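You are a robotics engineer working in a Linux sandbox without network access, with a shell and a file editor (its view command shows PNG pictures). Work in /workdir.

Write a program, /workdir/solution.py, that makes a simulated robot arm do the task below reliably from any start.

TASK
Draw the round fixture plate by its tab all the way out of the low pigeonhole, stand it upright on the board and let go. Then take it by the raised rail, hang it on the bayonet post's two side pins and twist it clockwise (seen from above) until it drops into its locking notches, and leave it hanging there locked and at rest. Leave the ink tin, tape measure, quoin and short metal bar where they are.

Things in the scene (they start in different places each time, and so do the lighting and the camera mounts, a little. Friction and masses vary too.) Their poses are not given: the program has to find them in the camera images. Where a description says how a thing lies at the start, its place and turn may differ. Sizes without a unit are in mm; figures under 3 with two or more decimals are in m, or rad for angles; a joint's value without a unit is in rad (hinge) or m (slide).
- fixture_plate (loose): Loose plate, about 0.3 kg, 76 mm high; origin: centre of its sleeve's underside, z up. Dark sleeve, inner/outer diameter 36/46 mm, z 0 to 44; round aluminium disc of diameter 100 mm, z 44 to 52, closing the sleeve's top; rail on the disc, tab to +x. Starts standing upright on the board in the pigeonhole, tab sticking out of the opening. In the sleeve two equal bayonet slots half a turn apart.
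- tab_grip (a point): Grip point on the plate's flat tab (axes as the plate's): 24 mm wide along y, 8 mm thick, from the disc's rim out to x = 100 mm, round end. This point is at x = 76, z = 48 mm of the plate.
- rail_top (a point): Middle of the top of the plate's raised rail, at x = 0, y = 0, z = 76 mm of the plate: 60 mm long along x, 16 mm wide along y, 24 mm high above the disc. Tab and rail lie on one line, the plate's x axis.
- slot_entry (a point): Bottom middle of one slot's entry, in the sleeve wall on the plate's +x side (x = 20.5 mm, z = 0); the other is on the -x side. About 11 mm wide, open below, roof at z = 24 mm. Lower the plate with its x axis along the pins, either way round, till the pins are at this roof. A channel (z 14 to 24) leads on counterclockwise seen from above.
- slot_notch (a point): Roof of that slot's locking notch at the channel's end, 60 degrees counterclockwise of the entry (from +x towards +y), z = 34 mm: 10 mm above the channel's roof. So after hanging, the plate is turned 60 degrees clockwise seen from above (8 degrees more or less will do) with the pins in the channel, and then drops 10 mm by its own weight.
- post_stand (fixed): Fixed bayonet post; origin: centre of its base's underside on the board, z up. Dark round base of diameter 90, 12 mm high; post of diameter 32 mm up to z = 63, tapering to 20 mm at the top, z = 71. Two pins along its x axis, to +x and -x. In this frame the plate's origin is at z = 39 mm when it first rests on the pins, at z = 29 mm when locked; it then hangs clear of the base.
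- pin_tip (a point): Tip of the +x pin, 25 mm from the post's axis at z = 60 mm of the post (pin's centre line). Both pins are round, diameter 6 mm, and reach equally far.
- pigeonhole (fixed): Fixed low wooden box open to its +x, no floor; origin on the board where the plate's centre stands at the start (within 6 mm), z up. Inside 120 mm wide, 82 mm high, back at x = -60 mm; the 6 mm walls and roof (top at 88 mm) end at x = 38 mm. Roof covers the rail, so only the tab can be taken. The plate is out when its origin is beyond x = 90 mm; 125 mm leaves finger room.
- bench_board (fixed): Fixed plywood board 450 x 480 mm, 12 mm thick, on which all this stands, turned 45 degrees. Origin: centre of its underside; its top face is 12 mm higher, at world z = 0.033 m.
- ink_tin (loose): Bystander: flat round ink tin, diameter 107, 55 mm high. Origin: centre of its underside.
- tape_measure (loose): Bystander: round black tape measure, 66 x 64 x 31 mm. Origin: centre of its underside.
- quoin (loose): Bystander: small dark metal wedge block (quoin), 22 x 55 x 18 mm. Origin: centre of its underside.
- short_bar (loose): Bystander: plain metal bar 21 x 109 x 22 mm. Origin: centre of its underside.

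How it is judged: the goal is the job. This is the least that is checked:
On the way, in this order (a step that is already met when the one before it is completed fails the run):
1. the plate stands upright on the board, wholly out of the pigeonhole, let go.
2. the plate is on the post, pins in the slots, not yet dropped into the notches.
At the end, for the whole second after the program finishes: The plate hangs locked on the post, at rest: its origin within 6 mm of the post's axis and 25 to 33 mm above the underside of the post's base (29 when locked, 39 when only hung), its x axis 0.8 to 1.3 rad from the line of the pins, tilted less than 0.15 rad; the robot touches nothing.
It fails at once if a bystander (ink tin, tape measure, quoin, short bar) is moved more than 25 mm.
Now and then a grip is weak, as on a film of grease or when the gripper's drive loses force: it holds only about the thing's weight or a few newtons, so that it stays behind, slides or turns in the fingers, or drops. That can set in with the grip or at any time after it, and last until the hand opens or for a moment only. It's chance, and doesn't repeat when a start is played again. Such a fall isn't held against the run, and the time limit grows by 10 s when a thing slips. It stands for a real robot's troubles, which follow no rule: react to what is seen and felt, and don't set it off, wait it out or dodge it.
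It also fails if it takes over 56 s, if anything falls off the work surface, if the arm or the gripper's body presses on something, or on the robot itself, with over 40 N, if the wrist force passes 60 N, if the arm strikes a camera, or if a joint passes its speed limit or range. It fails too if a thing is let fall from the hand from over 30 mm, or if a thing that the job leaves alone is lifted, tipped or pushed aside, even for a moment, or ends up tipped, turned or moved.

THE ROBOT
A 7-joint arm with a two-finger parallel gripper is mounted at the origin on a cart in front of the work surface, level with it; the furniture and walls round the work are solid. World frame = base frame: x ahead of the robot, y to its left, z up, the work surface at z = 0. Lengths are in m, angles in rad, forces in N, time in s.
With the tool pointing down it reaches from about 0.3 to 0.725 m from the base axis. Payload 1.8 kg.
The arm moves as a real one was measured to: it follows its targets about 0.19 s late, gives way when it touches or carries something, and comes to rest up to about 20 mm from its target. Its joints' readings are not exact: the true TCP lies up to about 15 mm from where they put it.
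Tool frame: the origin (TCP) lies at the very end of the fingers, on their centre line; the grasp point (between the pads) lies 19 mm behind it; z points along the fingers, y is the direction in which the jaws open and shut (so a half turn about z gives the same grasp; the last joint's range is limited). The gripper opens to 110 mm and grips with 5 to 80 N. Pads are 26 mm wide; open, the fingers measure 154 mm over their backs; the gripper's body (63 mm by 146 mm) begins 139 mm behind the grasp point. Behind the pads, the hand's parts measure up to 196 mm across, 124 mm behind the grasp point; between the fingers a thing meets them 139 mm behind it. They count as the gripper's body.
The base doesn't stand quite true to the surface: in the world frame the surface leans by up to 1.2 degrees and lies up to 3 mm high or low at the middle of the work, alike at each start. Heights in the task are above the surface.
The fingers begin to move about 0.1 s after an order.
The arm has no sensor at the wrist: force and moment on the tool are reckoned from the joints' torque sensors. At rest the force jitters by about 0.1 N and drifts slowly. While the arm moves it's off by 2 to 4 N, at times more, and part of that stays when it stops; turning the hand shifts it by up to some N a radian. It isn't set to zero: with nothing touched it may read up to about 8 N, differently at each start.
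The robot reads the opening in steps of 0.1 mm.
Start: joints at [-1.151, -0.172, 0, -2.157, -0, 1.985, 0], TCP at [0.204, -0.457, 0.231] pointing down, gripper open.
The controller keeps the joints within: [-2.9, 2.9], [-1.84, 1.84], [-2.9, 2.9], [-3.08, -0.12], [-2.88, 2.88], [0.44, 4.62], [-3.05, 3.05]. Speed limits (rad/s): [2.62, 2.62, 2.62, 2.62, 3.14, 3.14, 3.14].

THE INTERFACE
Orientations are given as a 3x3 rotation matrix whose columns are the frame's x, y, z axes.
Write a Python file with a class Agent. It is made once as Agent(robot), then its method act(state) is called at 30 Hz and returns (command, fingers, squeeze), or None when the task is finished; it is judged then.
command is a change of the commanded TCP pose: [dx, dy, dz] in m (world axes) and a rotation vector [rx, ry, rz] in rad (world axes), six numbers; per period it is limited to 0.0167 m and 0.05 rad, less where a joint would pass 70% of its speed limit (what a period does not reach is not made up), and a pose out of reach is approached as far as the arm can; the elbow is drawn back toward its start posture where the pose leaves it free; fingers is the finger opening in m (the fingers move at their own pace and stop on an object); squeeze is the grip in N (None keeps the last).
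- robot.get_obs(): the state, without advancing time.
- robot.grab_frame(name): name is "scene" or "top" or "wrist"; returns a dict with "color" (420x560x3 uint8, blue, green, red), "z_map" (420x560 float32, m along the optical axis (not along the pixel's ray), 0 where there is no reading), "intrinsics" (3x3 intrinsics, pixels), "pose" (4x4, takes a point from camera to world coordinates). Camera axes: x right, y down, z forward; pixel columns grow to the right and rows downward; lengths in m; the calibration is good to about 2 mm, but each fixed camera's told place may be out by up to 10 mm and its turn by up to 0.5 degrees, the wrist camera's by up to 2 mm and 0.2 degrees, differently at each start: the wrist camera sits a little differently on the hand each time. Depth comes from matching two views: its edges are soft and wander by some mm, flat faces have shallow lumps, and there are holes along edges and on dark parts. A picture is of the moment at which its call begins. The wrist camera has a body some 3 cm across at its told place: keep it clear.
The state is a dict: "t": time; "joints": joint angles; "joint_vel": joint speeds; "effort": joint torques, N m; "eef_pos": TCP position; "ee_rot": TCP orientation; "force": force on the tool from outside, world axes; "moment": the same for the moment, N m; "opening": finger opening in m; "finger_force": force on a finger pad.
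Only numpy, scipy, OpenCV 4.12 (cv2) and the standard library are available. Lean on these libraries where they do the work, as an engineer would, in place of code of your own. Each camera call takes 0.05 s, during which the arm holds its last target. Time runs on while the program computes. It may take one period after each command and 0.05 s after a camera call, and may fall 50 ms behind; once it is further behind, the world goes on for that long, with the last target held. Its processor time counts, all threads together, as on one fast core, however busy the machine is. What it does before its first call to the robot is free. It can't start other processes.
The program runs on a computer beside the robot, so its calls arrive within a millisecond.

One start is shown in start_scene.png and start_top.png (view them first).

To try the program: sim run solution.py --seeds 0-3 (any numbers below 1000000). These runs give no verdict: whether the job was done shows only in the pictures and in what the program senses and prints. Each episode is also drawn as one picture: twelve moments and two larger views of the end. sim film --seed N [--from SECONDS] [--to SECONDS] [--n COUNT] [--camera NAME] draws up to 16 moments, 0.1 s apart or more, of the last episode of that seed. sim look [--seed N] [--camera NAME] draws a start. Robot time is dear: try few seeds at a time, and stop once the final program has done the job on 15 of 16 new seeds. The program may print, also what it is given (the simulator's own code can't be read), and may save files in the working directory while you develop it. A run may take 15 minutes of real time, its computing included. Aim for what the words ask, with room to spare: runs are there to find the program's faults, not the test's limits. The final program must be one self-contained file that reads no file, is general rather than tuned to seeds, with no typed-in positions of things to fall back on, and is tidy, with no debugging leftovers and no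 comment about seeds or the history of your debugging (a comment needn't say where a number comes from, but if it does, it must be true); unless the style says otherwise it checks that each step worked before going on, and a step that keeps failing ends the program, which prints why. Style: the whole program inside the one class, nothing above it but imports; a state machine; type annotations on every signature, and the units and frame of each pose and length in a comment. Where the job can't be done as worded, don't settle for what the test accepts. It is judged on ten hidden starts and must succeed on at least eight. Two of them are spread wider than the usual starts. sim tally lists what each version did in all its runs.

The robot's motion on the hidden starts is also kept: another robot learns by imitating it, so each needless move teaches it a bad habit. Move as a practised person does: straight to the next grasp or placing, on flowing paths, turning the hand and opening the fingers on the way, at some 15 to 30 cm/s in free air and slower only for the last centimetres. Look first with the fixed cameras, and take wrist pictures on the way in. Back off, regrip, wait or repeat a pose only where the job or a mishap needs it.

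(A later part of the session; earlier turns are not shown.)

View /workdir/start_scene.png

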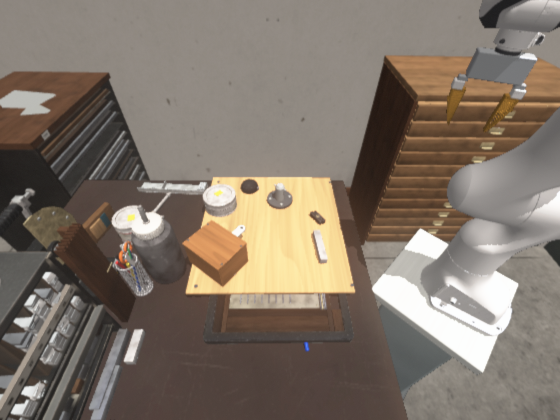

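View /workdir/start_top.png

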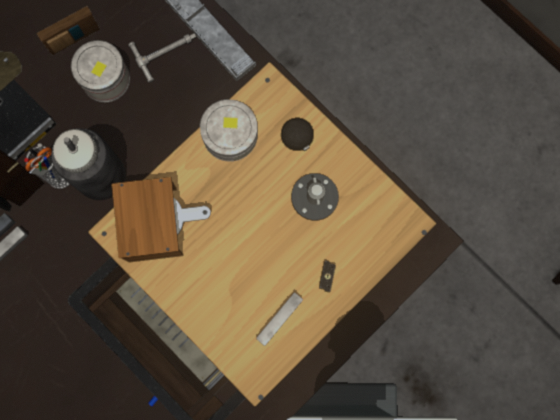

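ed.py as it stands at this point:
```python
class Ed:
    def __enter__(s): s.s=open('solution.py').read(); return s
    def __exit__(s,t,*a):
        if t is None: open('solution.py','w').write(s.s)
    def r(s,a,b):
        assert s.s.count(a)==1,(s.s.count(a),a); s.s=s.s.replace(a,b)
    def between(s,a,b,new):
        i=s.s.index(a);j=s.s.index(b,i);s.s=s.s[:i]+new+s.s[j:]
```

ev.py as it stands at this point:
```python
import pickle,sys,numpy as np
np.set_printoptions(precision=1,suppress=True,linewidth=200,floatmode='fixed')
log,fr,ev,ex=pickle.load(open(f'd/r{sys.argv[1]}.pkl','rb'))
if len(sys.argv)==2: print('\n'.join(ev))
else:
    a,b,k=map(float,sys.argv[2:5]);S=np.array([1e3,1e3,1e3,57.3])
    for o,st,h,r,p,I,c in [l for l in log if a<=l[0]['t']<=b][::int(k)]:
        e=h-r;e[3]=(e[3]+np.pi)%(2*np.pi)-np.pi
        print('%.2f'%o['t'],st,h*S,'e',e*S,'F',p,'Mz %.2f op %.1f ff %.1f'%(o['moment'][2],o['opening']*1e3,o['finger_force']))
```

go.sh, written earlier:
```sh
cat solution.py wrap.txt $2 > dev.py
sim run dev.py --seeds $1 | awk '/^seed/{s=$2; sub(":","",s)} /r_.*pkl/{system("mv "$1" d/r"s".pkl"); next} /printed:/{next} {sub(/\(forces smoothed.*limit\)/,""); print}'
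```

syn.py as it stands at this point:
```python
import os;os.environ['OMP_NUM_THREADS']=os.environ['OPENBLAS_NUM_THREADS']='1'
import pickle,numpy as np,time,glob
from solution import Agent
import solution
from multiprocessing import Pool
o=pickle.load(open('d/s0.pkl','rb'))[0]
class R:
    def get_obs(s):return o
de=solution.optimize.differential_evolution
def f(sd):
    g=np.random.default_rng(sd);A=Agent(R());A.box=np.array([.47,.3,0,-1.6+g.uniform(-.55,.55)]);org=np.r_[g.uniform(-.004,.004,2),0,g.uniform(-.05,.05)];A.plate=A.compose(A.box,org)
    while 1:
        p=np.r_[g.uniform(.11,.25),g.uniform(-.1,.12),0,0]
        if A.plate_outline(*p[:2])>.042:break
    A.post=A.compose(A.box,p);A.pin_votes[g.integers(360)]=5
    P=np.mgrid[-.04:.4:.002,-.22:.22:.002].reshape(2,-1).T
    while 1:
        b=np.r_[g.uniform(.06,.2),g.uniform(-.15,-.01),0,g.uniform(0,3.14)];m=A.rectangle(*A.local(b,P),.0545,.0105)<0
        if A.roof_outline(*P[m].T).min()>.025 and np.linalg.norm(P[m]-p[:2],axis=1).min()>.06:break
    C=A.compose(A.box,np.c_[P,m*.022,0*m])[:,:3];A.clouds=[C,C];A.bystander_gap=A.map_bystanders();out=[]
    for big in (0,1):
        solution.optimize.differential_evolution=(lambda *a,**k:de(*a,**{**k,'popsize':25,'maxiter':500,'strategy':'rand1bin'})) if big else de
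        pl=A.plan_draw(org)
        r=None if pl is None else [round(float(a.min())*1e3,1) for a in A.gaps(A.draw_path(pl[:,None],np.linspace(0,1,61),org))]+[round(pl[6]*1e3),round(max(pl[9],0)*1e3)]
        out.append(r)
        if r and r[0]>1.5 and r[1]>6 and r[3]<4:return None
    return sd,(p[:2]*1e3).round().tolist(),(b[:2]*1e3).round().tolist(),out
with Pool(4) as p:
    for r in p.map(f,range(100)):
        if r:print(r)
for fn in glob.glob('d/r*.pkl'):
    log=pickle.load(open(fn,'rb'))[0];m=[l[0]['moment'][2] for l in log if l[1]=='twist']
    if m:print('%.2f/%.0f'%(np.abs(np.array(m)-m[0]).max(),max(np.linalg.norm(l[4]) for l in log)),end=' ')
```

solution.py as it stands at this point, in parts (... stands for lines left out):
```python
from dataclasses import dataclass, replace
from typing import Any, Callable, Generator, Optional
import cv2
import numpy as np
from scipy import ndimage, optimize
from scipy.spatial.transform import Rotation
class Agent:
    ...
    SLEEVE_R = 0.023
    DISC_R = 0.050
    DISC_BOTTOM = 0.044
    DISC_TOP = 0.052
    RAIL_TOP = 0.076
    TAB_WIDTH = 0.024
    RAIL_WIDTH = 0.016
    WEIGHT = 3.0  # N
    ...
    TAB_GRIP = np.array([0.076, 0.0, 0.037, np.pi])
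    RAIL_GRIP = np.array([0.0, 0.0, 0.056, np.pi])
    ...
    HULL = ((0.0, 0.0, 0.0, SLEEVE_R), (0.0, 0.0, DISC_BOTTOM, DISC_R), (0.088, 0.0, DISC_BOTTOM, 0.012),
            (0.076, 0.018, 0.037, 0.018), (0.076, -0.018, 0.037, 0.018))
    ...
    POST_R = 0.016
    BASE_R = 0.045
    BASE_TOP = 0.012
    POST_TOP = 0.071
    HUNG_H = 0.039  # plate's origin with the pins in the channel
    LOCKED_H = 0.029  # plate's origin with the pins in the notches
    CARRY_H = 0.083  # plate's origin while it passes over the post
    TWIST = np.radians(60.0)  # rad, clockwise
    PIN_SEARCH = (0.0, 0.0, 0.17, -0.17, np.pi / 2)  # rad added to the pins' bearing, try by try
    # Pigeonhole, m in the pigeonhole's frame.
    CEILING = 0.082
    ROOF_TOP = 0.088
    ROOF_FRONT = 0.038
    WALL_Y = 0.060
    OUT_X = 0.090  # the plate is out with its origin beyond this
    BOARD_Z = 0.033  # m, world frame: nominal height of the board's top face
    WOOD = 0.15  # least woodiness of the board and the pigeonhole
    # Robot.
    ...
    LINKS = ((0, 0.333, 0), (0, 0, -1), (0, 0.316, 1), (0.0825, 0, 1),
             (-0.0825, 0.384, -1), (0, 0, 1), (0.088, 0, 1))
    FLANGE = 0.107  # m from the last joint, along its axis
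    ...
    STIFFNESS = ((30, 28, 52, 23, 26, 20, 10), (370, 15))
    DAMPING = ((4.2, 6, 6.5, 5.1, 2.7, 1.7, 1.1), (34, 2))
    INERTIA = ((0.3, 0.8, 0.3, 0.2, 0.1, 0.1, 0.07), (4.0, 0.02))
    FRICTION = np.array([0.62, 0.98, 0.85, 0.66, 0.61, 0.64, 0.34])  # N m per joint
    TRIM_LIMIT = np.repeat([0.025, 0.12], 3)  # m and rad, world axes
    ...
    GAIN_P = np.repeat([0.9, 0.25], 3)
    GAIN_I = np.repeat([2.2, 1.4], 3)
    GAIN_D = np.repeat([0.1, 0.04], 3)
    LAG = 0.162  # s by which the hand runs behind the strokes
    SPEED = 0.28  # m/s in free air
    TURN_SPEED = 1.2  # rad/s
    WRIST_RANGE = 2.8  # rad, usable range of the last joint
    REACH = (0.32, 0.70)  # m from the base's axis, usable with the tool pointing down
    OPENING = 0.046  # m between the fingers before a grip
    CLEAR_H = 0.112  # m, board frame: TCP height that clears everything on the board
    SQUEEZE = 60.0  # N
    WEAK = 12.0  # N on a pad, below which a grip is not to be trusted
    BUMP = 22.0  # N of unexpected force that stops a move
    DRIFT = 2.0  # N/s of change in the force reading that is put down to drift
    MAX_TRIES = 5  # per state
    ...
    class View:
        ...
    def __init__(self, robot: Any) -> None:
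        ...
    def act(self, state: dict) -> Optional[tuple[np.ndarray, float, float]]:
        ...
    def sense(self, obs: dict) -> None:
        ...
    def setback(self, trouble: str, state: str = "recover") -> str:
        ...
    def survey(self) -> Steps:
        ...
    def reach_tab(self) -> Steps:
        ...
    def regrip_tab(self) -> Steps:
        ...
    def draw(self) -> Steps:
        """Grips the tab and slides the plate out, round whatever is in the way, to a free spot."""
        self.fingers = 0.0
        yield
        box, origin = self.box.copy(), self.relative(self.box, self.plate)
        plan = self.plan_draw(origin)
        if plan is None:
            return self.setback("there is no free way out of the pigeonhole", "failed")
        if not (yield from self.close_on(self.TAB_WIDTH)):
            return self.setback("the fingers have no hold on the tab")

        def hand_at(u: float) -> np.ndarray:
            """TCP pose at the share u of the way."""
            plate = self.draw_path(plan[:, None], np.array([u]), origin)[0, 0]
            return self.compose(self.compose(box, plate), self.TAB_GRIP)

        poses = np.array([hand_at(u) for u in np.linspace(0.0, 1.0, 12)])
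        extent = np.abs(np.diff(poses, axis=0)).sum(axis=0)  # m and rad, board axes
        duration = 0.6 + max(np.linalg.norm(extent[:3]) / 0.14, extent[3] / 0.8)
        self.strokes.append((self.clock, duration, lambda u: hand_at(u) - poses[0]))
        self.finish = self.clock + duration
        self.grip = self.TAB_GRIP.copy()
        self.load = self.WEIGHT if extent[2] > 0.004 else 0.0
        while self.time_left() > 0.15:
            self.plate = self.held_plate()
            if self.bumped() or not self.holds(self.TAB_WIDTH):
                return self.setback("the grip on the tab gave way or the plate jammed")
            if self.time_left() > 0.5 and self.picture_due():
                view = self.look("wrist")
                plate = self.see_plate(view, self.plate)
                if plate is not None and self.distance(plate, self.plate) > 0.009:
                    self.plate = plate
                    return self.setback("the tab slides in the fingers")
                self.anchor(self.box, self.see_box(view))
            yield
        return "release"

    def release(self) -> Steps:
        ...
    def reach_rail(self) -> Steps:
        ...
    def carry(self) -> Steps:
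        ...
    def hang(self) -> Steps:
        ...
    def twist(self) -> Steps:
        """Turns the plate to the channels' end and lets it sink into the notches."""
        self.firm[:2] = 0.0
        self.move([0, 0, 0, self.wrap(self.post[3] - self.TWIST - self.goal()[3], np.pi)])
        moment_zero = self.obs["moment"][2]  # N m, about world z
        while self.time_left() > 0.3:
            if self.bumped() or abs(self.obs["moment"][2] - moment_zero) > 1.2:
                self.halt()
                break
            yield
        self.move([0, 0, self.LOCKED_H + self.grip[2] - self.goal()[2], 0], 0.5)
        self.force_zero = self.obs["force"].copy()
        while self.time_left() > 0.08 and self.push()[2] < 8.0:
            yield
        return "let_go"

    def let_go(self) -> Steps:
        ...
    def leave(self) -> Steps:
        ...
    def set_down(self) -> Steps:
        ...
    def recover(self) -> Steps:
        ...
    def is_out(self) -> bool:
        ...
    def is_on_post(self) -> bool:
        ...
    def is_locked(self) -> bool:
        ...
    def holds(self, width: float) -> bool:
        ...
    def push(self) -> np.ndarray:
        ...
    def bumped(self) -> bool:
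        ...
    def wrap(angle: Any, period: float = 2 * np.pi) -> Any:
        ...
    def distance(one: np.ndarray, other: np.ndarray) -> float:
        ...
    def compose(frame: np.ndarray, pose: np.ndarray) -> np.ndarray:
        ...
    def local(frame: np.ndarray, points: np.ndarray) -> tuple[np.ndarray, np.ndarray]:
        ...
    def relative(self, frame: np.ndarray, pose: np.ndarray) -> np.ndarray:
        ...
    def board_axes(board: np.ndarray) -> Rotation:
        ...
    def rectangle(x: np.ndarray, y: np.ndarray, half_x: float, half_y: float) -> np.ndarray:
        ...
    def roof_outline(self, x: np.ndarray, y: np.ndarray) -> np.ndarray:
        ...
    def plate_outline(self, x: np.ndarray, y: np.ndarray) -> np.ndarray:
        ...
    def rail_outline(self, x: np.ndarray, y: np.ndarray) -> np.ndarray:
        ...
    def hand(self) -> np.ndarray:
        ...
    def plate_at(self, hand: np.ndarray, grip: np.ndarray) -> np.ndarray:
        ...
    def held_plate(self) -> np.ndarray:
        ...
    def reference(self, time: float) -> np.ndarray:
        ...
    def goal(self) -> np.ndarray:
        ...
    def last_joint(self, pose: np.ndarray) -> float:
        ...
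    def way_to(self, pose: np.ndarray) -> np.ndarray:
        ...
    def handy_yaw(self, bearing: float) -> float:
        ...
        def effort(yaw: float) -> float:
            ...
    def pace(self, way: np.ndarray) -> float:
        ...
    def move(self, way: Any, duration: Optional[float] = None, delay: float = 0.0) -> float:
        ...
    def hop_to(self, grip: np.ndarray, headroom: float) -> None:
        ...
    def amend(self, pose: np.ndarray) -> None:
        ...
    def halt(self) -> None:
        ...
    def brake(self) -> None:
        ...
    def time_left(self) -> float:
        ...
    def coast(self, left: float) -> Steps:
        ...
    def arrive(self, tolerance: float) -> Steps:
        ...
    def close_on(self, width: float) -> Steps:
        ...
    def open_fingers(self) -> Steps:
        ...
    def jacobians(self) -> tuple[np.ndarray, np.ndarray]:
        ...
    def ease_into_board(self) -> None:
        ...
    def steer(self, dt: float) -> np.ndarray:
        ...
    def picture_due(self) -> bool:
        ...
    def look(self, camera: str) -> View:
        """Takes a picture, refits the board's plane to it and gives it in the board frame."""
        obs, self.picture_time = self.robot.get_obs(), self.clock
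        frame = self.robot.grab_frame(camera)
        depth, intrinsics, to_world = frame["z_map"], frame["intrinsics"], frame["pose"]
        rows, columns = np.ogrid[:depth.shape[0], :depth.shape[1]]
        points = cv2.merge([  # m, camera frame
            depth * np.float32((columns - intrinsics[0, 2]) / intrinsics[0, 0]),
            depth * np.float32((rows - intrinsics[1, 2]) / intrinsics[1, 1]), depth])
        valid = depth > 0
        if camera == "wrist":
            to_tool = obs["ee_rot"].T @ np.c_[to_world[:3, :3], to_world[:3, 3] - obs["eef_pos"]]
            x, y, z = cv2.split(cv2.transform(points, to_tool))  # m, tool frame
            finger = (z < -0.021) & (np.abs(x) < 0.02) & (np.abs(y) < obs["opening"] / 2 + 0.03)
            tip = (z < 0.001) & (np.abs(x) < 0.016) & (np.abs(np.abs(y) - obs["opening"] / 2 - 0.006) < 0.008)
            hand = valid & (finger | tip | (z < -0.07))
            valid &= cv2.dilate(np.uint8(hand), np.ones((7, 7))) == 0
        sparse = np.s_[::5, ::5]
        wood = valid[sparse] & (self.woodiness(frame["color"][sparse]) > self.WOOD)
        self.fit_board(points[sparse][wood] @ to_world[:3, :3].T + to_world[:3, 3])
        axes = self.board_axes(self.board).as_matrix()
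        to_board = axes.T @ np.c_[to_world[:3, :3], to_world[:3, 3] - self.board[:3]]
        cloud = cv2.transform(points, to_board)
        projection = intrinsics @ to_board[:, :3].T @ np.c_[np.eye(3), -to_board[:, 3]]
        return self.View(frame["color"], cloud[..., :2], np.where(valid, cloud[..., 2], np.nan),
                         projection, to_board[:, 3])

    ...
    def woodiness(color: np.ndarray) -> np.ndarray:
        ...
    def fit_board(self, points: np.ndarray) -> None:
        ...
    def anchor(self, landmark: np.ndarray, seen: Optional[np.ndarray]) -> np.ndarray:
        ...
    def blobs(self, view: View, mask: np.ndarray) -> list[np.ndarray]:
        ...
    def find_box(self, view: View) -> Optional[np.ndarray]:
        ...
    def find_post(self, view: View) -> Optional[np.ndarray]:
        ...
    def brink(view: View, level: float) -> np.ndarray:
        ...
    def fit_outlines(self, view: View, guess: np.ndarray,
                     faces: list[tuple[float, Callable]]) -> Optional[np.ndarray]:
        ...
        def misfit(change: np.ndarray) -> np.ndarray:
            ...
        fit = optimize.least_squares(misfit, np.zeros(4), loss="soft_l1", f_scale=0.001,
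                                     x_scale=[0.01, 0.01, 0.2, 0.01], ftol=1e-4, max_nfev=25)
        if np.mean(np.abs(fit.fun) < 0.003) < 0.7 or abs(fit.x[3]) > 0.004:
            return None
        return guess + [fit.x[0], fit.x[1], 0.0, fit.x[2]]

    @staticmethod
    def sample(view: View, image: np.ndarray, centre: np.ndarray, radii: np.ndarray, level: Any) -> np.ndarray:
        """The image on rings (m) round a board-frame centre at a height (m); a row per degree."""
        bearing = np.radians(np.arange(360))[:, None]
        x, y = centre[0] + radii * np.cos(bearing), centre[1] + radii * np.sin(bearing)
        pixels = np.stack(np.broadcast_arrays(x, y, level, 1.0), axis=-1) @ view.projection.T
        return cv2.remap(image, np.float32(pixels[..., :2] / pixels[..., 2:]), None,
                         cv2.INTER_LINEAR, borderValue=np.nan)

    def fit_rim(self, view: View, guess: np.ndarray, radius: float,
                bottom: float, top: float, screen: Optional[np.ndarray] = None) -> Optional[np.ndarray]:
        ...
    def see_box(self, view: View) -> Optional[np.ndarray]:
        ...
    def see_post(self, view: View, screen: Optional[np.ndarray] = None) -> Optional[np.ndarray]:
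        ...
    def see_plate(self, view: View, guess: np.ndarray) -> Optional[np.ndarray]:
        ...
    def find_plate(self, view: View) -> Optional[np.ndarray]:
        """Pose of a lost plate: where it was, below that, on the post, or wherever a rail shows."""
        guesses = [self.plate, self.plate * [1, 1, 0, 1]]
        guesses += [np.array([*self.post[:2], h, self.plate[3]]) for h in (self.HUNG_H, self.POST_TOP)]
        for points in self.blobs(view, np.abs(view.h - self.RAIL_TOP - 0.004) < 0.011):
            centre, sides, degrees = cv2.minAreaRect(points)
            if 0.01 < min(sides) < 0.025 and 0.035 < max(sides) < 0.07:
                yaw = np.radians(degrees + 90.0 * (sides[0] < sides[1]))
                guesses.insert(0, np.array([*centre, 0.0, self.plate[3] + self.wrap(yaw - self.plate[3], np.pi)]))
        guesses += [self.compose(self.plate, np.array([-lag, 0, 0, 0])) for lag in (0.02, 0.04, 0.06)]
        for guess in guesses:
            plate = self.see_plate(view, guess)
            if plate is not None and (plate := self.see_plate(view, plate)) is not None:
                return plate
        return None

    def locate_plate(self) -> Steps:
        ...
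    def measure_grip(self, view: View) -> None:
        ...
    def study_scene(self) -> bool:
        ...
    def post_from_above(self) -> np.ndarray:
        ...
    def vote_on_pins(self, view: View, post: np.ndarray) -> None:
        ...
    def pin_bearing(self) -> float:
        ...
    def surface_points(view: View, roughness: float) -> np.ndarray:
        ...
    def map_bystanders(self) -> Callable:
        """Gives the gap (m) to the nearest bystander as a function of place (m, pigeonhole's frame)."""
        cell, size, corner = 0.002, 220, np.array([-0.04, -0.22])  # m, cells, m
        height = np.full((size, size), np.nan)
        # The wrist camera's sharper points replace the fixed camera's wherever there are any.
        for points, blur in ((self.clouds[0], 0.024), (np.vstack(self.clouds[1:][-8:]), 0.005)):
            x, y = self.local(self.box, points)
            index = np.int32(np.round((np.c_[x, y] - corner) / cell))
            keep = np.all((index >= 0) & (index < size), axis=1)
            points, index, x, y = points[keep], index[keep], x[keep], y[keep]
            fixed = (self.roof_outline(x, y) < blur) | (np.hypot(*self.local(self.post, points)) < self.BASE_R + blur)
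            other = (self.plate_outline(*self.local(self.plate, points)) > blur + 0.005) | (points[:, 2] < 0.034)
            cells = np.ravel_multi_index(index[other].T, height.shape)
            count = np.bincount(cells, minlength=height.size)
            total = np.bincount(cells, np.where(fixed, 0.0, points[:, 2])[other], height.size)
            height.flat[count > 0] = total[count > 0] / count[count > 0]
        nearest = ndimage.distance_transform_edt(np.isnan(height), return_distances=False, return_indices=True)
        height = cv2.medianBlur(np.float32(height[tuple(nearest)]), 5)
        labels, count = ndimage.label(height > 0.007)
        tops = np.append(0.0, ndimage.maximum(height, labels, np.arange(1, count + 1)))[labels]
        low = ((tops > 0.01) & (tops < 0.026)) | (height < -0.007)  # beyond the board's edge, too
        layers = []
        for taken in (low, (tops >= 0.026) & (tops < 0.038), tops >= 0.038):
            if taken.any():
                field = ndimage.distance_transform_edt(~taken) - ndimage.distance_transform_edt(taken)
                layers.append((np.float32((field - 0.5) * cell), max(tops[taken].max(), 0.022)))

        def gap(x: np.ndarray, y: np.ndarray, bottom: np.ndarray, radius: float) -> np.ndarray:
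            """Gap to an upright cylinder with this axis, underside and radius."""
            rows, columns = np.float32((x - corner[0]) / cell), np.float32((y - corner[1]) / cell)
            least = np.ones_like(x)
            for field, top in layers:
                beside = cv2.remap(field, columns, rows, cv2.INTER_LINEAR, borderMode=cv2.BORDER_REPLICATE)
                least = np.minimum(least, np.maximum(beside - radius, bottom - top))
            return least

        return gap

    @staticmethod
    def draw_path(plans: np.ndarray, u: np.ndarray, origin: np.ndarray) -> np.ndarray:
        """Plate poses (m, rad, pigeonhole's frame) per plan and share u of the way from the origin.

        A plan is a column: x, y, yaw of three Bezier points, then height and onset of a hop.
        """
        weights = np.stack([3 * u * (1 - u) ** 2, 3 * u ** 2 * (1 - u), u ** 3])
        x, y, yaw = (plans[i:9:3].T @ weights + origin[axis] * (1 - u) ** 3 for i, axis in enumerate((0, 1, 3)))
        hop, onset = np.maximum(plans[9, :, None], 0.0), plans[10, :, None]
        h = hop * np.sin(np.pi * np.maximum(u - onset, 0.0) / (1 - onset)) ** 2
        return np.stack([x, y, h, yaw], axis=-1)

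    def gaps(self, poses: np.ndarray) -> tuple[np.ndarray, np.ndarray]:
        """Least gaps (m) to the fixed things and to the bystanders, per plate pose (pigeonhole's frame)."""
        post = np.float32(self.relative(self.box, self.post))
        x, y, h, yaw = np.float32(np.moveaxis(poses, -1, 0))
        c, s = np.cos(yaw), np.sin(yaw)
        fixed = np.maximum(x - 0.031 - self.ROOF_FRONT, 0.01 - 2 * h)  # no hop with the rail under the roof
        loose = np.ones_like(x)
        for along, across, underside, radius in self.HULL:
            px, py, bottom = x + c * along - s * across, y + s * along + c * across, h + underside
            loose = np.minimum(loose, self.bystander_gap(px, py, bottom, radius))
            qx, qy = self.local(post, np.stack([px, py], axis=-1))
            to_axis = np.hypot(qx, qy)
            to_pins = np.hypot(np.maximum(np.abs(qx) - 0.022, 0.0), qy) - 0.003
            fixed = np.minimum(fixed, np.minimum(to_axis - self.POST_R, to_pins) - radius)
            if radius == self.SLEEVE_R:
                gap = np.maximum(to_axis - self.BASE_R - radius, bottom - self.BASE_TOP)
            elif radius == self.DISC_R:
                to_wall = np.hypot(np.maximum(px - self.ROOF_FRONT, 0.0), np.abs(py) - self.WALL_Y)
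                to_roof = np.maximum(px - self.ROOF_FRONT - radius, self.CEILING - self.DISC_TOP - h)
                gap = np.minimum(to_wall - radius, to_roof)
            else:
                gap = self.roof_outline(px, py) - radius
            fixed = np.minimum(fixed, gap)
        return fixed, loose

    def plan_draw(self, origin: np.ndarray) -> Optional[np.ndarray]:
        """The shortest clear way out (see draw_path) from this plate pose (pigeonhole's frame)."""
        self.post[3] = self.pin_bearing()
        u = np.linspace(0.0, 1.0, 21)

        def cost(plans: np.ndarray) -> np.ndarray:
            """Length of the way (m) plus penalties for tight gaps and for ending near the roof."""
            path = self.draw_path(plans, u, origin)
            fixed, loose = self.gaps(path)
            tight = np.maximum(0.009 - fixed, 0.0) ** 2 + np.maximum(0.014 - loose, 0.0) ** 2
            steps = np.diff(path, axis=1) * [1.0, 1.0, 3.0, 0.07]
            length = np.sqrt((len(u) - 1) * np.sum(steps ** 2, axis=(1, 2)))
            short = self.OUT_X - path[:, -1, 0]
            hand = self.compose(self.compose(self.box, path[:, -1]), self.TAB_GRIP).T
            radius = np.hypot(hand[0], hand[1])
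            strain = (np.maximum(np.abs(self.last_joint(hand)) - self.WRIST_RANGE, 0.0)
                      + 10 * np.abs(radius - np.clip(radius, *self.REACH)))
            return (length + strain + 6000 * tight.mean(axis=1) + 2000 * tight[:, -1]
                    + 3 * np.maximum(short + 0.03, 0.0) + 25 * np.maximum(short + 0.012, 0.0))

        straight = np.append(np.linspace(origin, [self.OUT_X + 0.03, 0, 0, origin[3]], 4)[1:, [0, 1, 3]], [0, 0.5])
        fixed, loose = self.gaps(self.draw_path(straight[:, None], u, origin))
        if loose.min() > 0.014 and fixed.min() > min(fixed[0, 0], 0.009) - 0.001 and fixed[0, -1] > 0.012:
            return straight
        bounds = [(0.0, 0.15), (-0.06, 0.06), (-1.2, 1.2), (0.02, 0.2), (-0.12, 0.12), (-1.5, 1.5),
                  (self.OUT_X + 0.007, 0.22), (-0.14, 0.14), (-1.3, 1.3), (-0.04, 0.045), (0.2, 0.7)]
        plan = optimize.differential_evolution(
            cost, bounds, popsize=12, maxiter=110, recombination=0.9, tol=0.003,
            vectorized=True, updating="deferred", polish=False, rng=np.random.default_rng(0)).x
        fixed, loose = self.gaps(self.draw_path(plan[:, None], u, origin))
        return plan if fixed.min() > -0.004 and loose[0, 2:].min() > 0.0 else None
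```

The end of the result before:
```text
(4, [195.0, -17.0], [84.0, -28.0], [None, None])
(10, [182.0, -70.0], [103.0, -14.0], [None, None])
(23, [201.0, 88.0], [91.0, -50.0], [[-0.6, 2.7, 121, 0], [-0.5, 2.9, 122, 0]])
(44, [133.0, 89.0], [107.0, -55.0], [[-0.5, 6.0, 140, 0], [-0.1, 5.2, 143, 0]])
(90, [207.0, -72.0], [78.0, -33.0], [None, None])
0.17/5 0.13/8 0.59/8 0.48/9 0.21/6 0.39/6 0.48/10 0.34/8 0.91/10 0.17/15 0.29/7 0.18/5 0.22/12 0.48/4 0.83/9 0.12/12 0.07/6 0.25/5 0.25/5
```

```bash
cd /workdir; python3 - <<'E'
from ed import Ed
with Ed() as e:
    e.r("x, y, yaw of three Bezier points, then height and onset of a hop.","x, y, yaw of each of the three further points of a Bezier curve.")
    e.between("        hop, onset =","    def gaps(","        return np.stack([x, y, np.zeros_like(x), yaw], axis=-1)\n\n")
    e.r("plans[i:9:3]","plans[i::3]")
    e.between("        x, y, h, yaw = np.float32(np.moveaxis(poses","            qx, qy =","""        x, y, _, yaw = np.float32(np.moveaxis(poses, -1, 0))
        c, s = np.cos(yaw), np.sin(yaw)
        fixed, loose = np.ones_like(x), np.ones_like(x)
        for along, across, underside, radius in self.HULL:
            px, py = x + c * along - s * across, y + s * along + c * across
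            loose = np.minimum(loose, self.bystander_gap(px, py, underside, radius))
""")
    e.between("                gap = np.maximum(to_axis - self.BASE_R","            else:\n                gap = self.roof","""                gap = to_axis - self.BASE_R - radius
            elif radius == self.DISC_R:
                gap = np.hypot(np.maximum(px - self.ROOF_FRONT, 0.0), np.abs(py) - self.WALL_Y) - radius
""")
    e.r("y: np.ndarray, bottom: np.ndarray, radius","y: np.ndarray, bottom: float, radius")
    e.r("    CEILING = 0.082\n","")
    e.r("np.append(np.linspace(origin, [self.OUT_X + 0.03, 0, 0, origin[3]], 4)[1:, [0, 1, 3]], [0, 0.5])","np.linspace(origin, [self.OUT_X + 0.03, 0, 0, origin[3]], 4)[1:, [0, 1, 3]].ravel()")
    e.r(", (-0.04, 0.045), (0.2, 0.7)]","]")
    e.r("[1.0, 1.0, 3.0, 0.07]","[1.0, 1.0, 1.0, 0.07]  # m; a radian counts as 0.07 m")
    e.r("        self.load = self.WEIGHT if extent[2] > 0.004 else 0.0\n","")
    e.r("penalties for tight gaps and for ending near the roof.","penalties for tight gaps, the arm's limits and a short draw.")
    e.r("moment_zero) > 1.2:","moment_zero) > self.JAM:")
    e.r("    DRIFT =","    JAM = 2.0  # N m of moment that stops the twist\n    DRIFT =")
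E
sed -i 's/,round(max(pl\[9\],0)\*1e3)\]/,0]/' syn.py; python3 syn.py | head -8; awk 'length>110{print FILENAME": "FNR": "length}' solution.py; sed -n 1,420p solution.py
```

```text
(4, [195.0, -17.0], [84.0, -28.0], [None, None])
(10, [182.0, -70.0], [103.0, -14.0], [None, None])
(23, [201.0, 88.0], [91.0, -50.0], [[-0.9, 2.9, 120, 0], [-0.1, 2.2, 121, 0]])
(44, [133.0, 89.0], [107.0, -55.0], [None, [-0.3, 6.2, 139, 0]])
(90, [207.0, -72.0], [78.0, -33.0], [None, None])
0.17/5 0.13/8 0.59/8 0.48/9 0.21/6 0.39/6 0.48/10 0.34/8 0.91/10 0.17/15 0.29/7 0.18/5 0.22/12 0.48/4 0.83/9 0.12/12 0.07/6 0.25/5 0.25/5 solution.py: 828: 111
solution.py: 915: 114
solution.py: 1024: 118
solution.py: 1025: 113
solution.py: 1030: 111
solution.py: 1059: 111
from dataclasses import dataclass, replace
from typing import Any, Callable, Generator, Optional

import cv2
import numpy as np
from scipy import ndimage, optimize
from scipy.spatial.transform import Rotation


class Agent:
    """Draws the fixture plate out of its pigeonhole and locks it on the bayonet post.

    Units: m, rad, s and N throughout.
    World frame: the robot's base frame, as the joint readings give it.
    Board frame: x and y along the board (close to the world's), h above its top face.
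    A "pose" is [x, y, h, yaw] in the board frame unless its comment names another frame.

    The joint readings err differently from place to place, so every wrist picture ties the
    board frame to the world frame anew, by the board's plane and by the pigeonhole or the post.

    Each state is a generator that yields once per control period and returns the next state:
    survey > reach_tab > draw > release > reach_rail > carry > hang > twist > let_go > leave.
    A step that did not work leads (by set_down, if the plate is in the air) to recover, which
    looks for the plate and rejoins the chain.
    """

    Steps = Generator[None, None, Any]

    # Plate, m in the plate's frame.
    SLEEVE_R = 0.023
    DISC_R = 0.050
    DISC_BOTTOM = 0.044
    DISC_TOP = 0.052
    RAIL_TOP = 0.076
    TAB_WIDTH = 0.024
    RAIL_WIDTH = 0.016
    WEIGHT = 3.0  # N
    # TCP poses in the plate's frame (m, rad); the half turn puts the wrist camera over the disc.
    TAB_GRIP = np.array([0.076, 0.0, 0.037, np.pi])
    RAIL_GRIP = np.array([0.0, 0.0, 0.056, np.pi])
    # Upright cylinders round sleeve, disc, tab and the fingers on it: x, y, underside, radius.
    HULL = ((0.0, 0.0, 0.0, SLEEVE_R), (0.0, 0.0, DISC_BOTTOM, DISC_R), (0.088, 0.0, DISC_BOTTOM, 0.012),
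            (0.076, 0.018, 0.037, 0.018), (0.076, -0.018, 0.037, 0.018))
    # Post, m in the post's frame.
    POST_R = 0.016
    BASE_R = 0.045
    BASE_TOP = 0.012
    POST_TOP = 0.071
    HUNG_H = 0.039  # plate's origin with the pins in the channel
    LOCKED_H = 0.029  # plate's origin with the pins in the notches
    CARRY_H = 0.083  # plate's origin while it passes over the post
    TWIST = np.radians(60.0)  # rad, clockwise
    PIN_SEARCH = (0.0, 0.0, 0.17, -0.17, np.pi / 2)  # rad added to the pins' bearing, try by try
    # Pigeonhole, m in the pigeonhole's frame.
    ROOF_TOP = 0.088
    ROOF_FRONT = 0.038
    WALL_Y = 0.060
    OUT_X = 0.090  # the plate is out with its origin beyond this
    BOARD_Z = 0.033  # m, world frame: nominal height of the board's top face
    WOOD = 0.15  # least woodiness of the board and the pigeonhole
    # Robot.
    # Modified Denavit-Hartenberg links: a (m), d (m), sine of the twist.
    LINKS = ((0, 0.333, 0), (0, 0, -1), (0, 0.316, 1), (0.0825, 0, 1),
             (-0.0825, 0.384, -1), (0, 0, 1), (0.088, 0, 1))
    FLANGE = 0.107  # m from the last joint, along its axis
    # How the arm follows its target, SI units: per joint, then for the flange's shift and turn.
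    STIFFNESS = ((30, 28, 52, 23, 26, 20, 10), (370, 15))
    DAMPING = ((4.2, 6, 6.5, 5.1, 2.7, 1.7, 1.1), (34, 2))
    INERTIA = ((0.3, 0.8, 0.3, 0.2, 0.1, 0.1, 0.07), (4.0, 0.02))
    FRICTION = np.array([0.62, 0.98, 0.85, 0.66, 0.61, 0.64, 0.34])  # N m per joint
    TRIM_LIMIT = np.repeat([0.025, 0.12], 3)  # m and rad, world axes
    # Feedback gains for position, then orientation: 1, 1/s and s.
    GAIN_P = np.repeat([0.9, 0.25], 3)
    GAIN_I = np.repeat([2.2, 1.4], 3)
    GAIN_D = np.repeat([0.1, 0.04], 3)
    LAG = 0.162  # s by which the hand runs behind the strokes
    SPEED = 0.28  # m/s in free air
    TURN_SPEED = 1.2  # rad/s
    WRIST_RANGE = 2.8  # rad, usable range of the last joint
    REACH = (0.32, 0.70)  # m from the base's axis, usable with the tool pointing down
    OPENING = 0.046  # m between the fingers before a grip
    CLEAR_H = 0.112  # m, board frame: TCP height that clears everything on the board
    SQUEEZE = 60.0  # N
    WEAK = 12.0  # N on a pad, below which a grip is not to be trusted
    BUMP = 22.0  # N of unexpected force that stops a move
    JAM = 2.0  # N m of moment that stops the twist
    DRIFT = 2.0  # N/s of change in the force reading that is put down to drift
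    MAX_TRIES = 5  # per state

    @dataclass
    class View:
        """One picture with its depth in the board frame."""

        color: np.ndarray  # blue, green, red
        xy: np.ndarray  # m, board frame, per pixel
        h: np.ndarray  # m above the board, per pixel; NaN for holes and for the hand
        projection: np.ndarray  # 3x4, board frame (m) to pixels
        eye: np.ndarray  # m, board frame: the camera's place

    def __init__(self, robot: Any) -> None:
        cv2.setNumThreads(1)
        self.robot = robot
        self.obs = robot.get_obs()
        self.clock = 0.0  # s of motion time
        # Board frame in the world frame: x, y, z of its origin (m), slopes dz/dx and dz/dy.
        self.board = np.array([0.0, 0.0, self.BOARD_Z, 0.0, 0.0])
        self.board_steered = self.board.copy()  # the same, as of the last command
        self.box = np.zeros(4)  # pose of the pigeonhole
        self.post = np.zeros(4)  # pose of the post
        self.plate = np.zeros(4)  # pose of the plate, as last seen
        self.grip = np.zeros(4)  # pose of the TCP in the held plate's frame
        self.tilt = 0.0  # rad between the plate's axis and the board's normal, as last seen
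        # Per sighting of the post: x, y of the hand from it, then its own world x, y (m).
        self.sightings: list[np.ndarray] = []
        self.refusals = 0  # how often the sleeve did not go over the pins
        self.pin_votes = np.zeros(360)  # evidence for a pin, per degree of board-frame bearing
        self.bolt_votes = np.zeros(360)  # the same for the bolts of the post's base
        self.clouds: list[np.ndarray] = []  # m, board frame; the fixed camera's comes first
        self.bystander_gap: Optional[Callable] = None  # see map_bystanders
        self.picture_time = 0.0  # s of motion time at the last picture
        self.shutter = False  # whether the next period begins with a picture
        self.start = np.zeros(4)  # TCP pose to which the strokes are added
        self.strokes: list[tuple[float, float, Callable[[float], np.ndarray]]] = []
        self.finish = 0.0  # s of motion time at which the planned strokes end
        self.target_pos = self.obs["eef_pos"].copy()  # m, world frame: commanded TCP
        self.target_rot = Rotation.from_matrix(self.obs["ee_rot"])  # world frame
        self.integral = np.zeros(6)  # m and rad, world axes
        self.firm = np.ones(6)  # per world axis: 1 corrects errors, 0 gives way
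        self.force_zero = self.obs["force"].copy()  # N, world axes
        self.load = 0.0  # N of weight in the hand
        self.fingers = self.OPENING  # m
        self.tries: dict[str, int] = {}
        self.trouble = ""
        self.states = {state.__name__: state for state in (
            self.survey, self.reach_tab, self.regrip_tab, self.draw, self.release, self.reach_rail,
            self.carry, self.hang, self.twist, self.let_go, self.leave, self.set_down, self.recover)}
        self.state = "survey"
        self.steps = self.survey()

    def act(self, state: dict) -> Optional[tuple[np.ndarray, float, float]]:
        """Advances the state machine by one period."""
        before = self.clock
        self.sense(state)
        while True:
            try:
                next(self.steps)
                break
            except StopIteration as end:
                self.state = end.value
            if self.state == "done":
                print("Done: the plate hangs locked on the post.")
                return None
            self.tries[self.state] = self.tries.get(self.state, 0) + 1
            if self.state == "failed" or self.tries[self.state] > self.MAX_TRIES:
                print(f"Giving up: {self.trouble}.")
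                return None
            self.force_zero, self.shutter = self.obs["force"].copy(), False
            self.steps = self.states[self.state]()
        self.sense(self.robot.get_obs())
        return self.steer(self.clock - before), self.fingers, self.SQUEEZE

    def sense(self, obs: dict) -> None:
        """Takes in a reading; a long computation pauses the motion rather than skipping it."""
        dt = min(obs["t"] - self.obs["t"], 0.07)
        self.clock += dt
        self.force_zero += np.clip(obs["force"] - self.force_zero, -self.DRIFT * dt, self.DRIFT * dt)
        self.obs = obs

    def setback(self, trouble: str, state: str = "recover") -> str:
        """Notes what went wrong and names the state that deals with it."""
        self.trouble = trouble
        print(f"{self.obs['t']:.1f} s, {self.state}: {trouble}")
        return state

    # ------------------------------------------------------------------ states

    def survey(self) -> Steps:
        """Finds board, pigeonhole, plate and post with a fixed camera."""
        for camera in ("top", "scene"):
            view = self.look(camera)
            self.halt()
            box, post = self.find_box(view), self.find_post(view)
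            if box is not None and post is not None:
                self.box, self.plate, self.post = box, box.copy(), post
                self.clouds = [self.surface_points(view, 0.012)]
                return "reach_tab"
            yield
        return self.setback("pigeonhole or post not found", "survey")

    def reach_tab(self) -> Steps:
        """Swoops onto the tab, measuring post, pigeonhole and plate on the way."""
        way = self.way_to(self.compose(self.plate, self.TAB_GRIP))
        drop = np.array([0.0, 0.0, self.TAB_GRIP[2] - self.CLEAR_H, 0.0])  # m, the last, steep part
        travel = self.move(way - drop)
        self.move(drop, 1.1, delay=travel - 0.45)
        # The swoop bows sideways to pass over the post, to measure it from where the hand will work.
        to_post = (self.post - self.hand())[:2]  # m, board axes
        share = to_post @ way[:2] / (way[:2] @ way[:2])
        if 0.2 < share < 1.0:
            bow = np.append(to_post - share * way[:2], [0, 0]) / max(share ** 2 * (1 - share), 0.14)
            self.strokes.append((self.clock, travel, lambda u: bow * u ** 2 * (1 - u)))
        seen = False
        while self.time_left() > 0.35 and not self.bumped():
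            if min(self.distance(self.hand(), thing) for thing in (self.post, self.box)) < 0.22:
                if self.picture_due():
                    seen |= self.study_scene()
                    self.amend(self.compose(self.plate, self.TAB_GRIP))
            yield
        arrived = yield from self.arrive(0.003)
        if not self.sightings:
            return self.setback("the wrist camera did not see the post", "failed")
        self.bystander_gap = self.map_bystanders()
        return "draw" if seen and arrived else self.setback("the tab was not reached")

    def regrip_tab(self) -> Steps:
        """Brings the fingers back round the tab of a plate that is not yet out."""
        self.hop_to(self.TAB_GRIP, 0.0)
        return "draw" if (yield from self.arrive(0.003)) else self.setback("the tab was not reached")

    def draw(self) -> Steps:
        """Grips the tab and slides the plate out, round whatever is in the way, to a free spot."""
        self.fingers = 0.0
        yield
        box, origin = self.box.copy(), self.relative(self.box, self.plate)
        plan = self.plan_draw(origin)
        if plan is None:
            return self.setback("there is no free way out of the pigeonhole", "failed")
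        if not (yield from self.close_on(self.TAB_WIDTH)):
            return self.setback("the fingers have no hold on the tab")

        def hand_at(u: float) -> np.ndarray:
            """TCP pose at the share u of the way."""
            plate = self.draw_path(plan[:, None], np.array([u]), origin)[0, 0]
            return self.compose(self.compose(box, plate), self.TAB_GRIP)

        poses = np.array([hand_at(u) for u in np.linspace(0.0, 1.0, 12)])
        extent = np.abs(np.diff(poses, axis=0)).sum(axis=0)  # m and rad, board axes
        duration = 0.6 + max(np.linalg.norm(extent[:3]) / 0.14, extent[3] / 0.8)
        self.strokes.append((self.clock, duration, lambda u: hand_at(u) - poses[0]))
        self.finish = self.clock + duration
        self.grip = self.TAB_GRIP.copy()
        while self.time_left() > 0.15:
            self.plate = self.held_plate()
            if self.bumped() or not self.holds(self.TAB_WIDTH):
                return self.setback("the grip on the tab gave way or the plate jammed")
            if self.time_left() > 0.5 and self.picture_due():
                view = self.look("wrist")
                plate = self.see_plate(view, self.plate)
                if plate is not None and self.distance(plate, self.plate) > 0.009:
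                    self.plate = plate
                    return self.setback("the tab slides in the fingers")
                self.anchor(self.box, self.see_box(view))
            yield
        return "release"

    def release(self) -> Steps:
        """Lets go of the tab and checks that the plate stands clear of the pigeonhole."""
        yield from self.open_fingers()
        plate = self.see_plate(self.look("wrist"), self.plate)
        if plate is None or abs(plate[2]) > 0.004 or self.tilt > 0.06:
            return self.setback("the plate does not stand upright where it was put")
        self.plate = plate
        return "reach_rail" if self.is_out() else self.setback("the plate is not yet out", "regrip_tab")

    def reach_rail(self) -> Steps:
        """Hops over the disc's rim and down onto the rail, and grips it."""
        self.hop_to(self.RAIL_GRIP, 0.012)
        yield from self.coast(0.6)
        plate = self.see_plate(self.look("wrist"), self.plate)
        if plate is not None:
            self.plate[:3] = plate[:3]
            self.amend(self.compose(self.plate, self.RAIL_GRIP))
        if not (yield from self.arrive(0.003)):
            return self.setback("the rail was not reached")
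        if not (yield from self.close_on(self.RAIL_WIDTH)):
            return self.setback("the fingers have no hold on the rail")
        self.grip = self.RAIL_GRIP.copy()
        self.measure_grip(self.look("wrist"))
        return "twist" if self.is_on_post() else "carry"

    def carry(self) -> Steps:
        """Arcs over to the post, turning the slots to the pins, and centres on the post's base."""
        self.post[:2] = self.post_from_above()
        self.post[3] = self.handy_yaw(self.pin_bearing() + self.PIN_SEARCH[self.refusals])
        self.load = self.WEIGHT
        above = self.post + [0, 0, self.CARRY_H, 0]
        way = self.way_to(self.compose(above, self.grip))
        lift = self.move(way * [0, 0, 1, 0])
        self.move(way * [1, 1, 0, 1], 1.15 * self.pace(way), delay=lift / 2)
        first_grip = self.grip.copy()
        while self.time_left() > 0.15:
            self.plate = self.held_plate()
            over_post = self.distance(self.plate, self.post) < self.BASE_R
            if not self.holds(self.RAIL_WIDTH):
                return self.setback("the plate slipped from the fingers")
            if self.bumped() or self.tilt > 0.1:
                return self.setback("the plate met something or hangs askew", "set_down")
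            sliding = np.linalg.norm((self.grip - first_grip)[:3]) > 0.003
            if (sliding or self.obs["finger_force"] < self.WEAK) and not over_post:
                return self.setback("the grip on the rail is giving way", "set_down")
            if self.picture_due():
                view = self.look("wrist")
                self.measure_grip(view)
                if self.distance(self.plate, self.post) < 0.03:
                    self.anchor(self.post, self.see_post(view, self.held_plate()))
                if sliding:
                    self.amend(self.compose(above, self.grip))
                    first_grip = self.grip.copy() if over_post else first_grip
            yield
        return "hang"

    def hang(self) -> Steps:
        """Lowers the sleeve over the post until the pins reach the slots' roofs."""
        view = self.look("wrist")
        self.measure_grip(view)
        shift = self.anchor(self.post, self.see_post(view, self.held_plate()))
        way = self.way_to(self.compose(self.post + [0, 0, self.HUNG_H + 0.001, 0], self.grip))
        self.move(way * [1, 1, 0, 1], 0.35)
        self.move(way * [0, 0, 1, 0], 1.1, delay=30 * np.linalg.norm(shift))
        while self.held_plate()[2] > self.HUNG_H + 0.008:
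            self.plate = self.held_plate()
            if self.plate[2] < self.POST_TOP - 0.003:
                self.firm[:2] = 0.0  # from here on the post guides the sleeve
            if not self.holds(self.RAIL_WIDTH):
                return self.setback("the plate slipped from the fingers")
            if self.push()[2] > 10.0 or self.time_left() < -0.5:
                self.halt()
                self.refusals = (self.refusals + 1) % len(self.PIN_SEARCH)
                self.measure_grip(self.look("wrist"))
                self.plate = self.held_plate()
                if self.is_on_post():
                    break
                return self.setback("the sleeve did not go down over the pins", "carry")
            yield
        return "twist"

    def twist(self) -> Steps:
        """Turns the plate to the channels' end and lets it sink into the notches."""
        self.firm[:2] = 0.0
        self.move([0, 0, 0, self.wrap(self.post[3] - self.TWIST - self.goal()[3], np.pi)])
        moment_zero = self.obs["moment"][2]  # N m, about world z
        while self.time_left() > 0.3:
            if self.bumped() or abs(self.obs["moment"][2] - moment_zero) > self.JAM:
                self.halt()
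                break
            yield
        self.move([0, 0, self.LOCKED_H + self.grip[2] - self.goal()[2], 0], 0.5)
        self.force_zero = self.obs["force"].copy()
        while self.time_left() > 0.08 and self.push()[2] < 8.0:
            yield
        return "let_go"

    def let_go(self) -> Steps:
        """Opens the fingers, leaving the plate to its own weight."""
        self.plate = self.held_plate()
        self.halt()
        yield from self.open_fingers()
        return "leave"

    def leave(self) -> Steps:
        """Rises clear of the rail and checks that the plate rests in the lock."""
        self.move([0, 0, max(self.HUNG_H + self.RAIL_TOP + 0.02 - self.goal()[2], 0.0), 0])
        yield from self.coast(0.3)
        plate = yield from self.locate_plate()
        if plate is None:
            return self.setback("the plate is not to be seen at rest")
        self.plate = plate
        yield from self.coast(0.0)
        return "done" if self.is_locked() else self.setback("the plate has not locked")

    def set_down(self) -> Steps:
        """Stands a badly held plate on the nearest free spot, to take a new grip on it."""
        self.brake()
        plate = self.relative(self.box, self.plate_at(self.goal(), self.grip))
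        x, y = np.mgrid[-0.15:0.15:0.005, -0.15:0.15:0.005]
        spots = plate * [1, 1, 0, 1] + np.stack([x, y, 0 * x, 0 * x], axis=-1)  # pigeonhole's frame
        room = np.minimum(np.minimum(*self.gaps(spots)), spots[..., 0] - self.OUT_X)
        spot = spots.reshape(-1, 4)[np.argmin(np.hypot(x, y) + 30 * np.maximum(0.012 - room, 0.0))]
        way = self.way_to(self.compose(self.compose(self.box, spot), self.grip))
        travel = self.move(way * [1, 1, 0, 0])
        self.move(way * [0, 0, 1, 0], delay=travel - 0.5)
        while self.time_left() > 0.05 and self.holds(self.RAIL_WIDTH):
            if self.time_left() < 0.6 and self.push()[2] > 10.0:
                break
            yield
        self.plate = self.held_plate()
        return "recover"

    def recover(self) -> Steps:
        """Lets go, finds out where the plate is now and picks the job up from there."""
        self.brake()
        yield from self.open_fingers()
        plate = yield from self.locate_plate()
        if plate is None:
            # Rise, and bring the camera over the place where the plate was last known.
            way = self.way_to(self.compose(self.plate, self.TAB_GRIP)) * [1, 1, 0, 0]
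            rise = self.move([0, 0, self.POST_TOP + self.RAIL_TOP + 0.02 - self.goal()[2], 0])
            self.move(way, delay=rise - 0.3)
            yield from self.coast(0.1)
            plate = yield from self.locate_plate()
        if plate is None:
            return self.setback("the plate is out of sight or has fallen over", "failed")
        self.plate = plate
        if self.is_locked():
            return "leave"
        return "reach_rail" if self.is_out() or self.is_on_post() else "regrip_tab"

    # ------------------------------------------------------------------ checks

    def is_out(self) -> bool:
        """Whether the plate is wholly out of the pigeonhole."""
        return self.relative(self.box, self.plate)[0] > self.OUT_X + 0.003

    def is_on_post(self) -> bool:
        """Whether the plate is on the post with the pins in its slots."""
        return (self.distance(self.plate, self.post) < 0.02
                and self.LOCKED_H - 0.005 < self.plate[2] < self.HUNG_H + 0.005)

    def is_locked(self) -> bool:
        """Whether the plate hangs turned, and as low as only the notches let it."""
```

```bash
cd /workdir; python3 - <<'E'
from ed import Ed
with Ed() as e:
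    e.r("np.maximum(0.012 - room, 0.0)","np.maximum(0.008 - room, 0.0)")
    e.between("        travel = self.move(way * [1, 1, 0, 0])\n","            if self.time_left() < 0.6","""        # Any longer way there is made at carrying height, over the post and the bystanders.
        rise = max(self.CARRY_H - plate[2], 0.0) if self.distance(spot, plate) > 0.012 else 0.0  # m
        wait = self.move([0, 0, rise, 0]) / 2 if rise > 0.005 else 0.0  # s
        travel = wait + self.move(way * [1, 1, 0, 0], delay=wait)
        self.move([0, 0, self.grip[2] - self.goal()[2], 0], delay=travel - 0.5)
        while self.time_left() > 0.05 and self.holds(self.RAIL_WIDTH) and not self.bumped():
""")
    e.r("""                if sliding:
                    self.amend(self.compose(above, self.grip))
                    first_grip = self.grip.copy() if over_post else first_grip
""","""                if sliding:  # this near, going on to the post is the quickest way down
                    self.amend(self.compose(above, self.grip))
                    first_grip = self.grip.copy()
""")
    e.r("""        self.move(way * [0, 0, 1, 0], 1.1, delay=30""","""        # A large last correction gets a head start on the descent.
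        self.move(way * [0, 0, 1, 0], 1.1, delay=30""")
    e.r("    BOARD_Z = 0.033","    # Board.\n    BOARD_Z = 0.033")
    e.r("        self.strokes: list[","        # Per stroke: begin (s), duration (s), and change of pose by the share of the way made.\n        self.strokes: list[")
    e.r("""            finger = (z < -0.021) & (np.abs(x) < 0.02) & (np.abs(y) < obs["opening"] / 2 + 0.03)
            tip = (z < 0.001) & (np.abs(x) < 0.016) & (np.abs(np.abs(y) - obs["opening"] / 2 - 0.006) < 0.008)
""","""            behind_pad = np.abs(y) - obs["opening"] / 2  # m, tool frame
            finger = (z < -0.021) & (np.abs(x) < 0.02) & (behind_pad < 0.03)
            tip = (z < 0.001) & (np.abs(x) < 0.016) & (behind_pad > -0.002) & (behind_pad < 0.014)
""")
    e.r("centre: np.ndarray, radii: np.ndarray, level: Any)","centre: np.ndarray,\n               radii: np.ndarray, level: Any)")
    e.r("""                guesses.insert(0, np.array([*centre, 0.0, self.plate[3] + self.wrap(yaw - self.plate[3], np.pi)]))
""","""                yaw = self.plate[3] + self.wrap(yaw - self.plate[3], np.pi)
                guesses.insert(0, np.array([*centre, 0.0, yaw]))
""")
    e.between("            fixed = (self.roof_outline(x, y) < blur)","            cells =","""            to_base = np.hypot(*self.local(self.post, points)) - self.BASE_R  # m
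            to_plate = self.plate_outline(*self.local(self.plate, points))  # m
            fixed = np.minimum(self.roof_outline(x, y), to_base) < blur  # modelled exactly in gaps
            other = (to_plate > blur + 0.005) | (points[:, 2] < self.DISC_BOTTOM - 0.01)
""")
    e.r("return_distances=False, return_indices=True)","return_distances=False,\n                                                 return_indices=True)")
    e.r("        bounds = [(0.0, 0.15)","        # Ranges of the Bezier points' x, y (m) and yaw (rad) in the pigeonhole's frame.\n        bounds = [(0.0, 0.15)")
    e.r("origin = self.box.copy(), self.relative(self.box, self.plate)\n","origin = self.box.copy(), self.relative(self.box, self.plate)  # origin: pigeonhole's frame\n")
E
source inj.sh; inj 101 carry 1.2 0.8 0.0
cat > inj.txt <<'E'

_B2=Agent
class Agent(_B2):
    PIN_SEARCH=(0.4,0.0,0.17,-0.17,1.57)
E
bash go.sh 103 inj.txt; python3 ev.py 101 8.6 10.6 3
```

```text
## 101 carry 1.2 0.8 0.0
seed 101: ran (18.07 s, 0.09 s of it while the program computed)
  peaks : {'wrist_N': 5.76, 'joint_speed': 0.4}
    8.7 s, carry: the grip on the rail is giving way
    Done: the plate hangs locked on the post.
     reach_tab@0.0 draw@4.2 release@5.9 reach_rail@6.0 carry@7.5 set_down@8.7 recover@9.7 reach_rail@10.2 carry@11.1 hang@12.6 twist@13.6 let_go@15.5 leave@15.7 done@16.6
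    final rel post [0.2 -7.7 28.5 -57.3] tilt 0.124
seed 101 drawn, picture: /workdir/pics/film_62_101.png
seed 103: ran (16.4 s, 0.1 s of it while the program computed)
  peaks : {'wrist_N': 9.78, 'joint_speed': 0.4}
    9.7 s, hang: the sleeve did not go down over the pins
    Done: the plate hangs locked on the post.
     reach_tab@0.0 draw@4.0 release@5.7 reach_rail@5.9 carry@7.3 hang@9.0 carry@9.7 hang@11.1 twist@12.0 let_go@13.9 leave@14.1 done@15.0
    final rel post [-0.1 -7.9 28.4 -58.8] tilt 0.134
seed 103 drawn, picture: /workdir/pics/film_63_103.png
1 run
8.60 carry [540.4 198.6 138.0  81.5] e [-1.7 -0.3 -0.6  0.4] F [-0.7 -0.4 -0.1] Mz -1.53 op 13.6 ff 60.0
8.70 set_down [543.8 178.6 138.0  75.3] e [-1.0  5.2 -0.6  1.5] F [0.0 0.0 0.0] Mz -1.67 op 15.5 ff 5.1
8.80 set_down [547.8 157.5 138.1  69.4] e [ 1.4 -0.6 -0.3 -0.0] F [-0.0  0.5  0.4] Mz -1.43 op 15.6 ff 5.0
8.90 set_down [548.9 137.3 137.9  63.8] e [ 0.3 -1.0 -0.5  0.1] F [-1.1 -0.7 -0.1] Mz -1.53 op 15.6 ff 5.0
9.00 set_down [549.0 121.2 137.4  59.0] e [-1.0 -0.1 -0.5  0.2] F [-0.9 -1.4  1.0] Mz -1.75 op 15.6 ff 5.0
9.10 set_down [550.4 112.2 133.6  56.6] e [ 0.7 -0.0 -0.4  0.3] F [-0.9 -0.5  2.1] Mz -1.52 op 15.6 ff 5.0
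9.20 set_down [549.3 109.1 123.3  56.0] e [ 1.0 -1.2 -0.3  0.2] F [-0.9  0.1  1.1] Mz -1.49 op 15.6 ff 5.0
9.30 set_down [546.9 109.0 106.8  55.9] e [-0.1 -1.2 -0.1  0.2] F [-2.4  0.0 -1.5] Mz -1.58 op 15.6 ff 5.0
9.40 set_down [546.2 109.0  87.7  56.0] e [-0.5 -1.1  0.2  0.2] F [-0.1  0.3  0.2] Mz -1.69 op 15.6 ff 5.0
9.50 set_down [546.1 109.4  70.4  55.9] e [-0.6 -0.7 -0.1  0.2] F [-0.6 -0.5 -1.3] Mz -1.81 op 15.6 ff 5.0
9.60 set_down [546.0 109.5  58.8  55.9] e [-0.6 -0.7 -0.9  0.2] F [-0.8  0.0 -1.2] Mz -1.67 op 13.6 ff 60.0
9.70 set_down [546.2 109.5  54.4  55.9] e [-0.4 -0.6 -1.2  0.2] F [1.2 0.2 0.1] Mz -1.82 op 13.6 ff 60.0
9.80 recover [546.4 109.6  54.5  55.9] e [-0.2 -0.6 -0.8  0.2] F [0.4 0.2 1.4] Mz -1.68 op 13.6 ff 60.0
9.90 recover [546.6 109.6  54.6  55.9] e [-0.1 -0.6 -0.6  0.2] F [ 0.0 -0.2  5.0] Mz -1.72 op 27.8 ff 0.0
10.05 recover [546.4 109.5  57.1  55.9] e [ 0.1 -0.5 -0.5  0.2] F [ 0.0 -0.1  4.9] Mz -1.79 op 45.3 ff 0.0
10.15 recover [546.2 109.5  57.7  55.9] e [-0.1 -0.5  0.1  0.1] F [-0.3  0.4  4.5] Mz -1.66 op 45.9 ff 0.0
10.30 reach_rail [546.9 110.0  59.0  55.9] e [0.5 0.0 1.8 0.1] F [-0.0  0.4  0.1] Mz -1.69 op 46.0 ff 0.0
10.45 reach_rail [546.0 109.8  56.9  55.9] e [-0.6 -0.3  1.2  0.1] F [-0.2 -1.0  0.0] Mz -1.94 op 46.0 ff 0.0
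10.55 reach_rail [545.8 109.8  55.9  55.9] e [-1.0 -0.4  0.6  0.1] F [-0.7 -0.3 -0.6] Mz -1.78 op 46.0 ff 0.0
```

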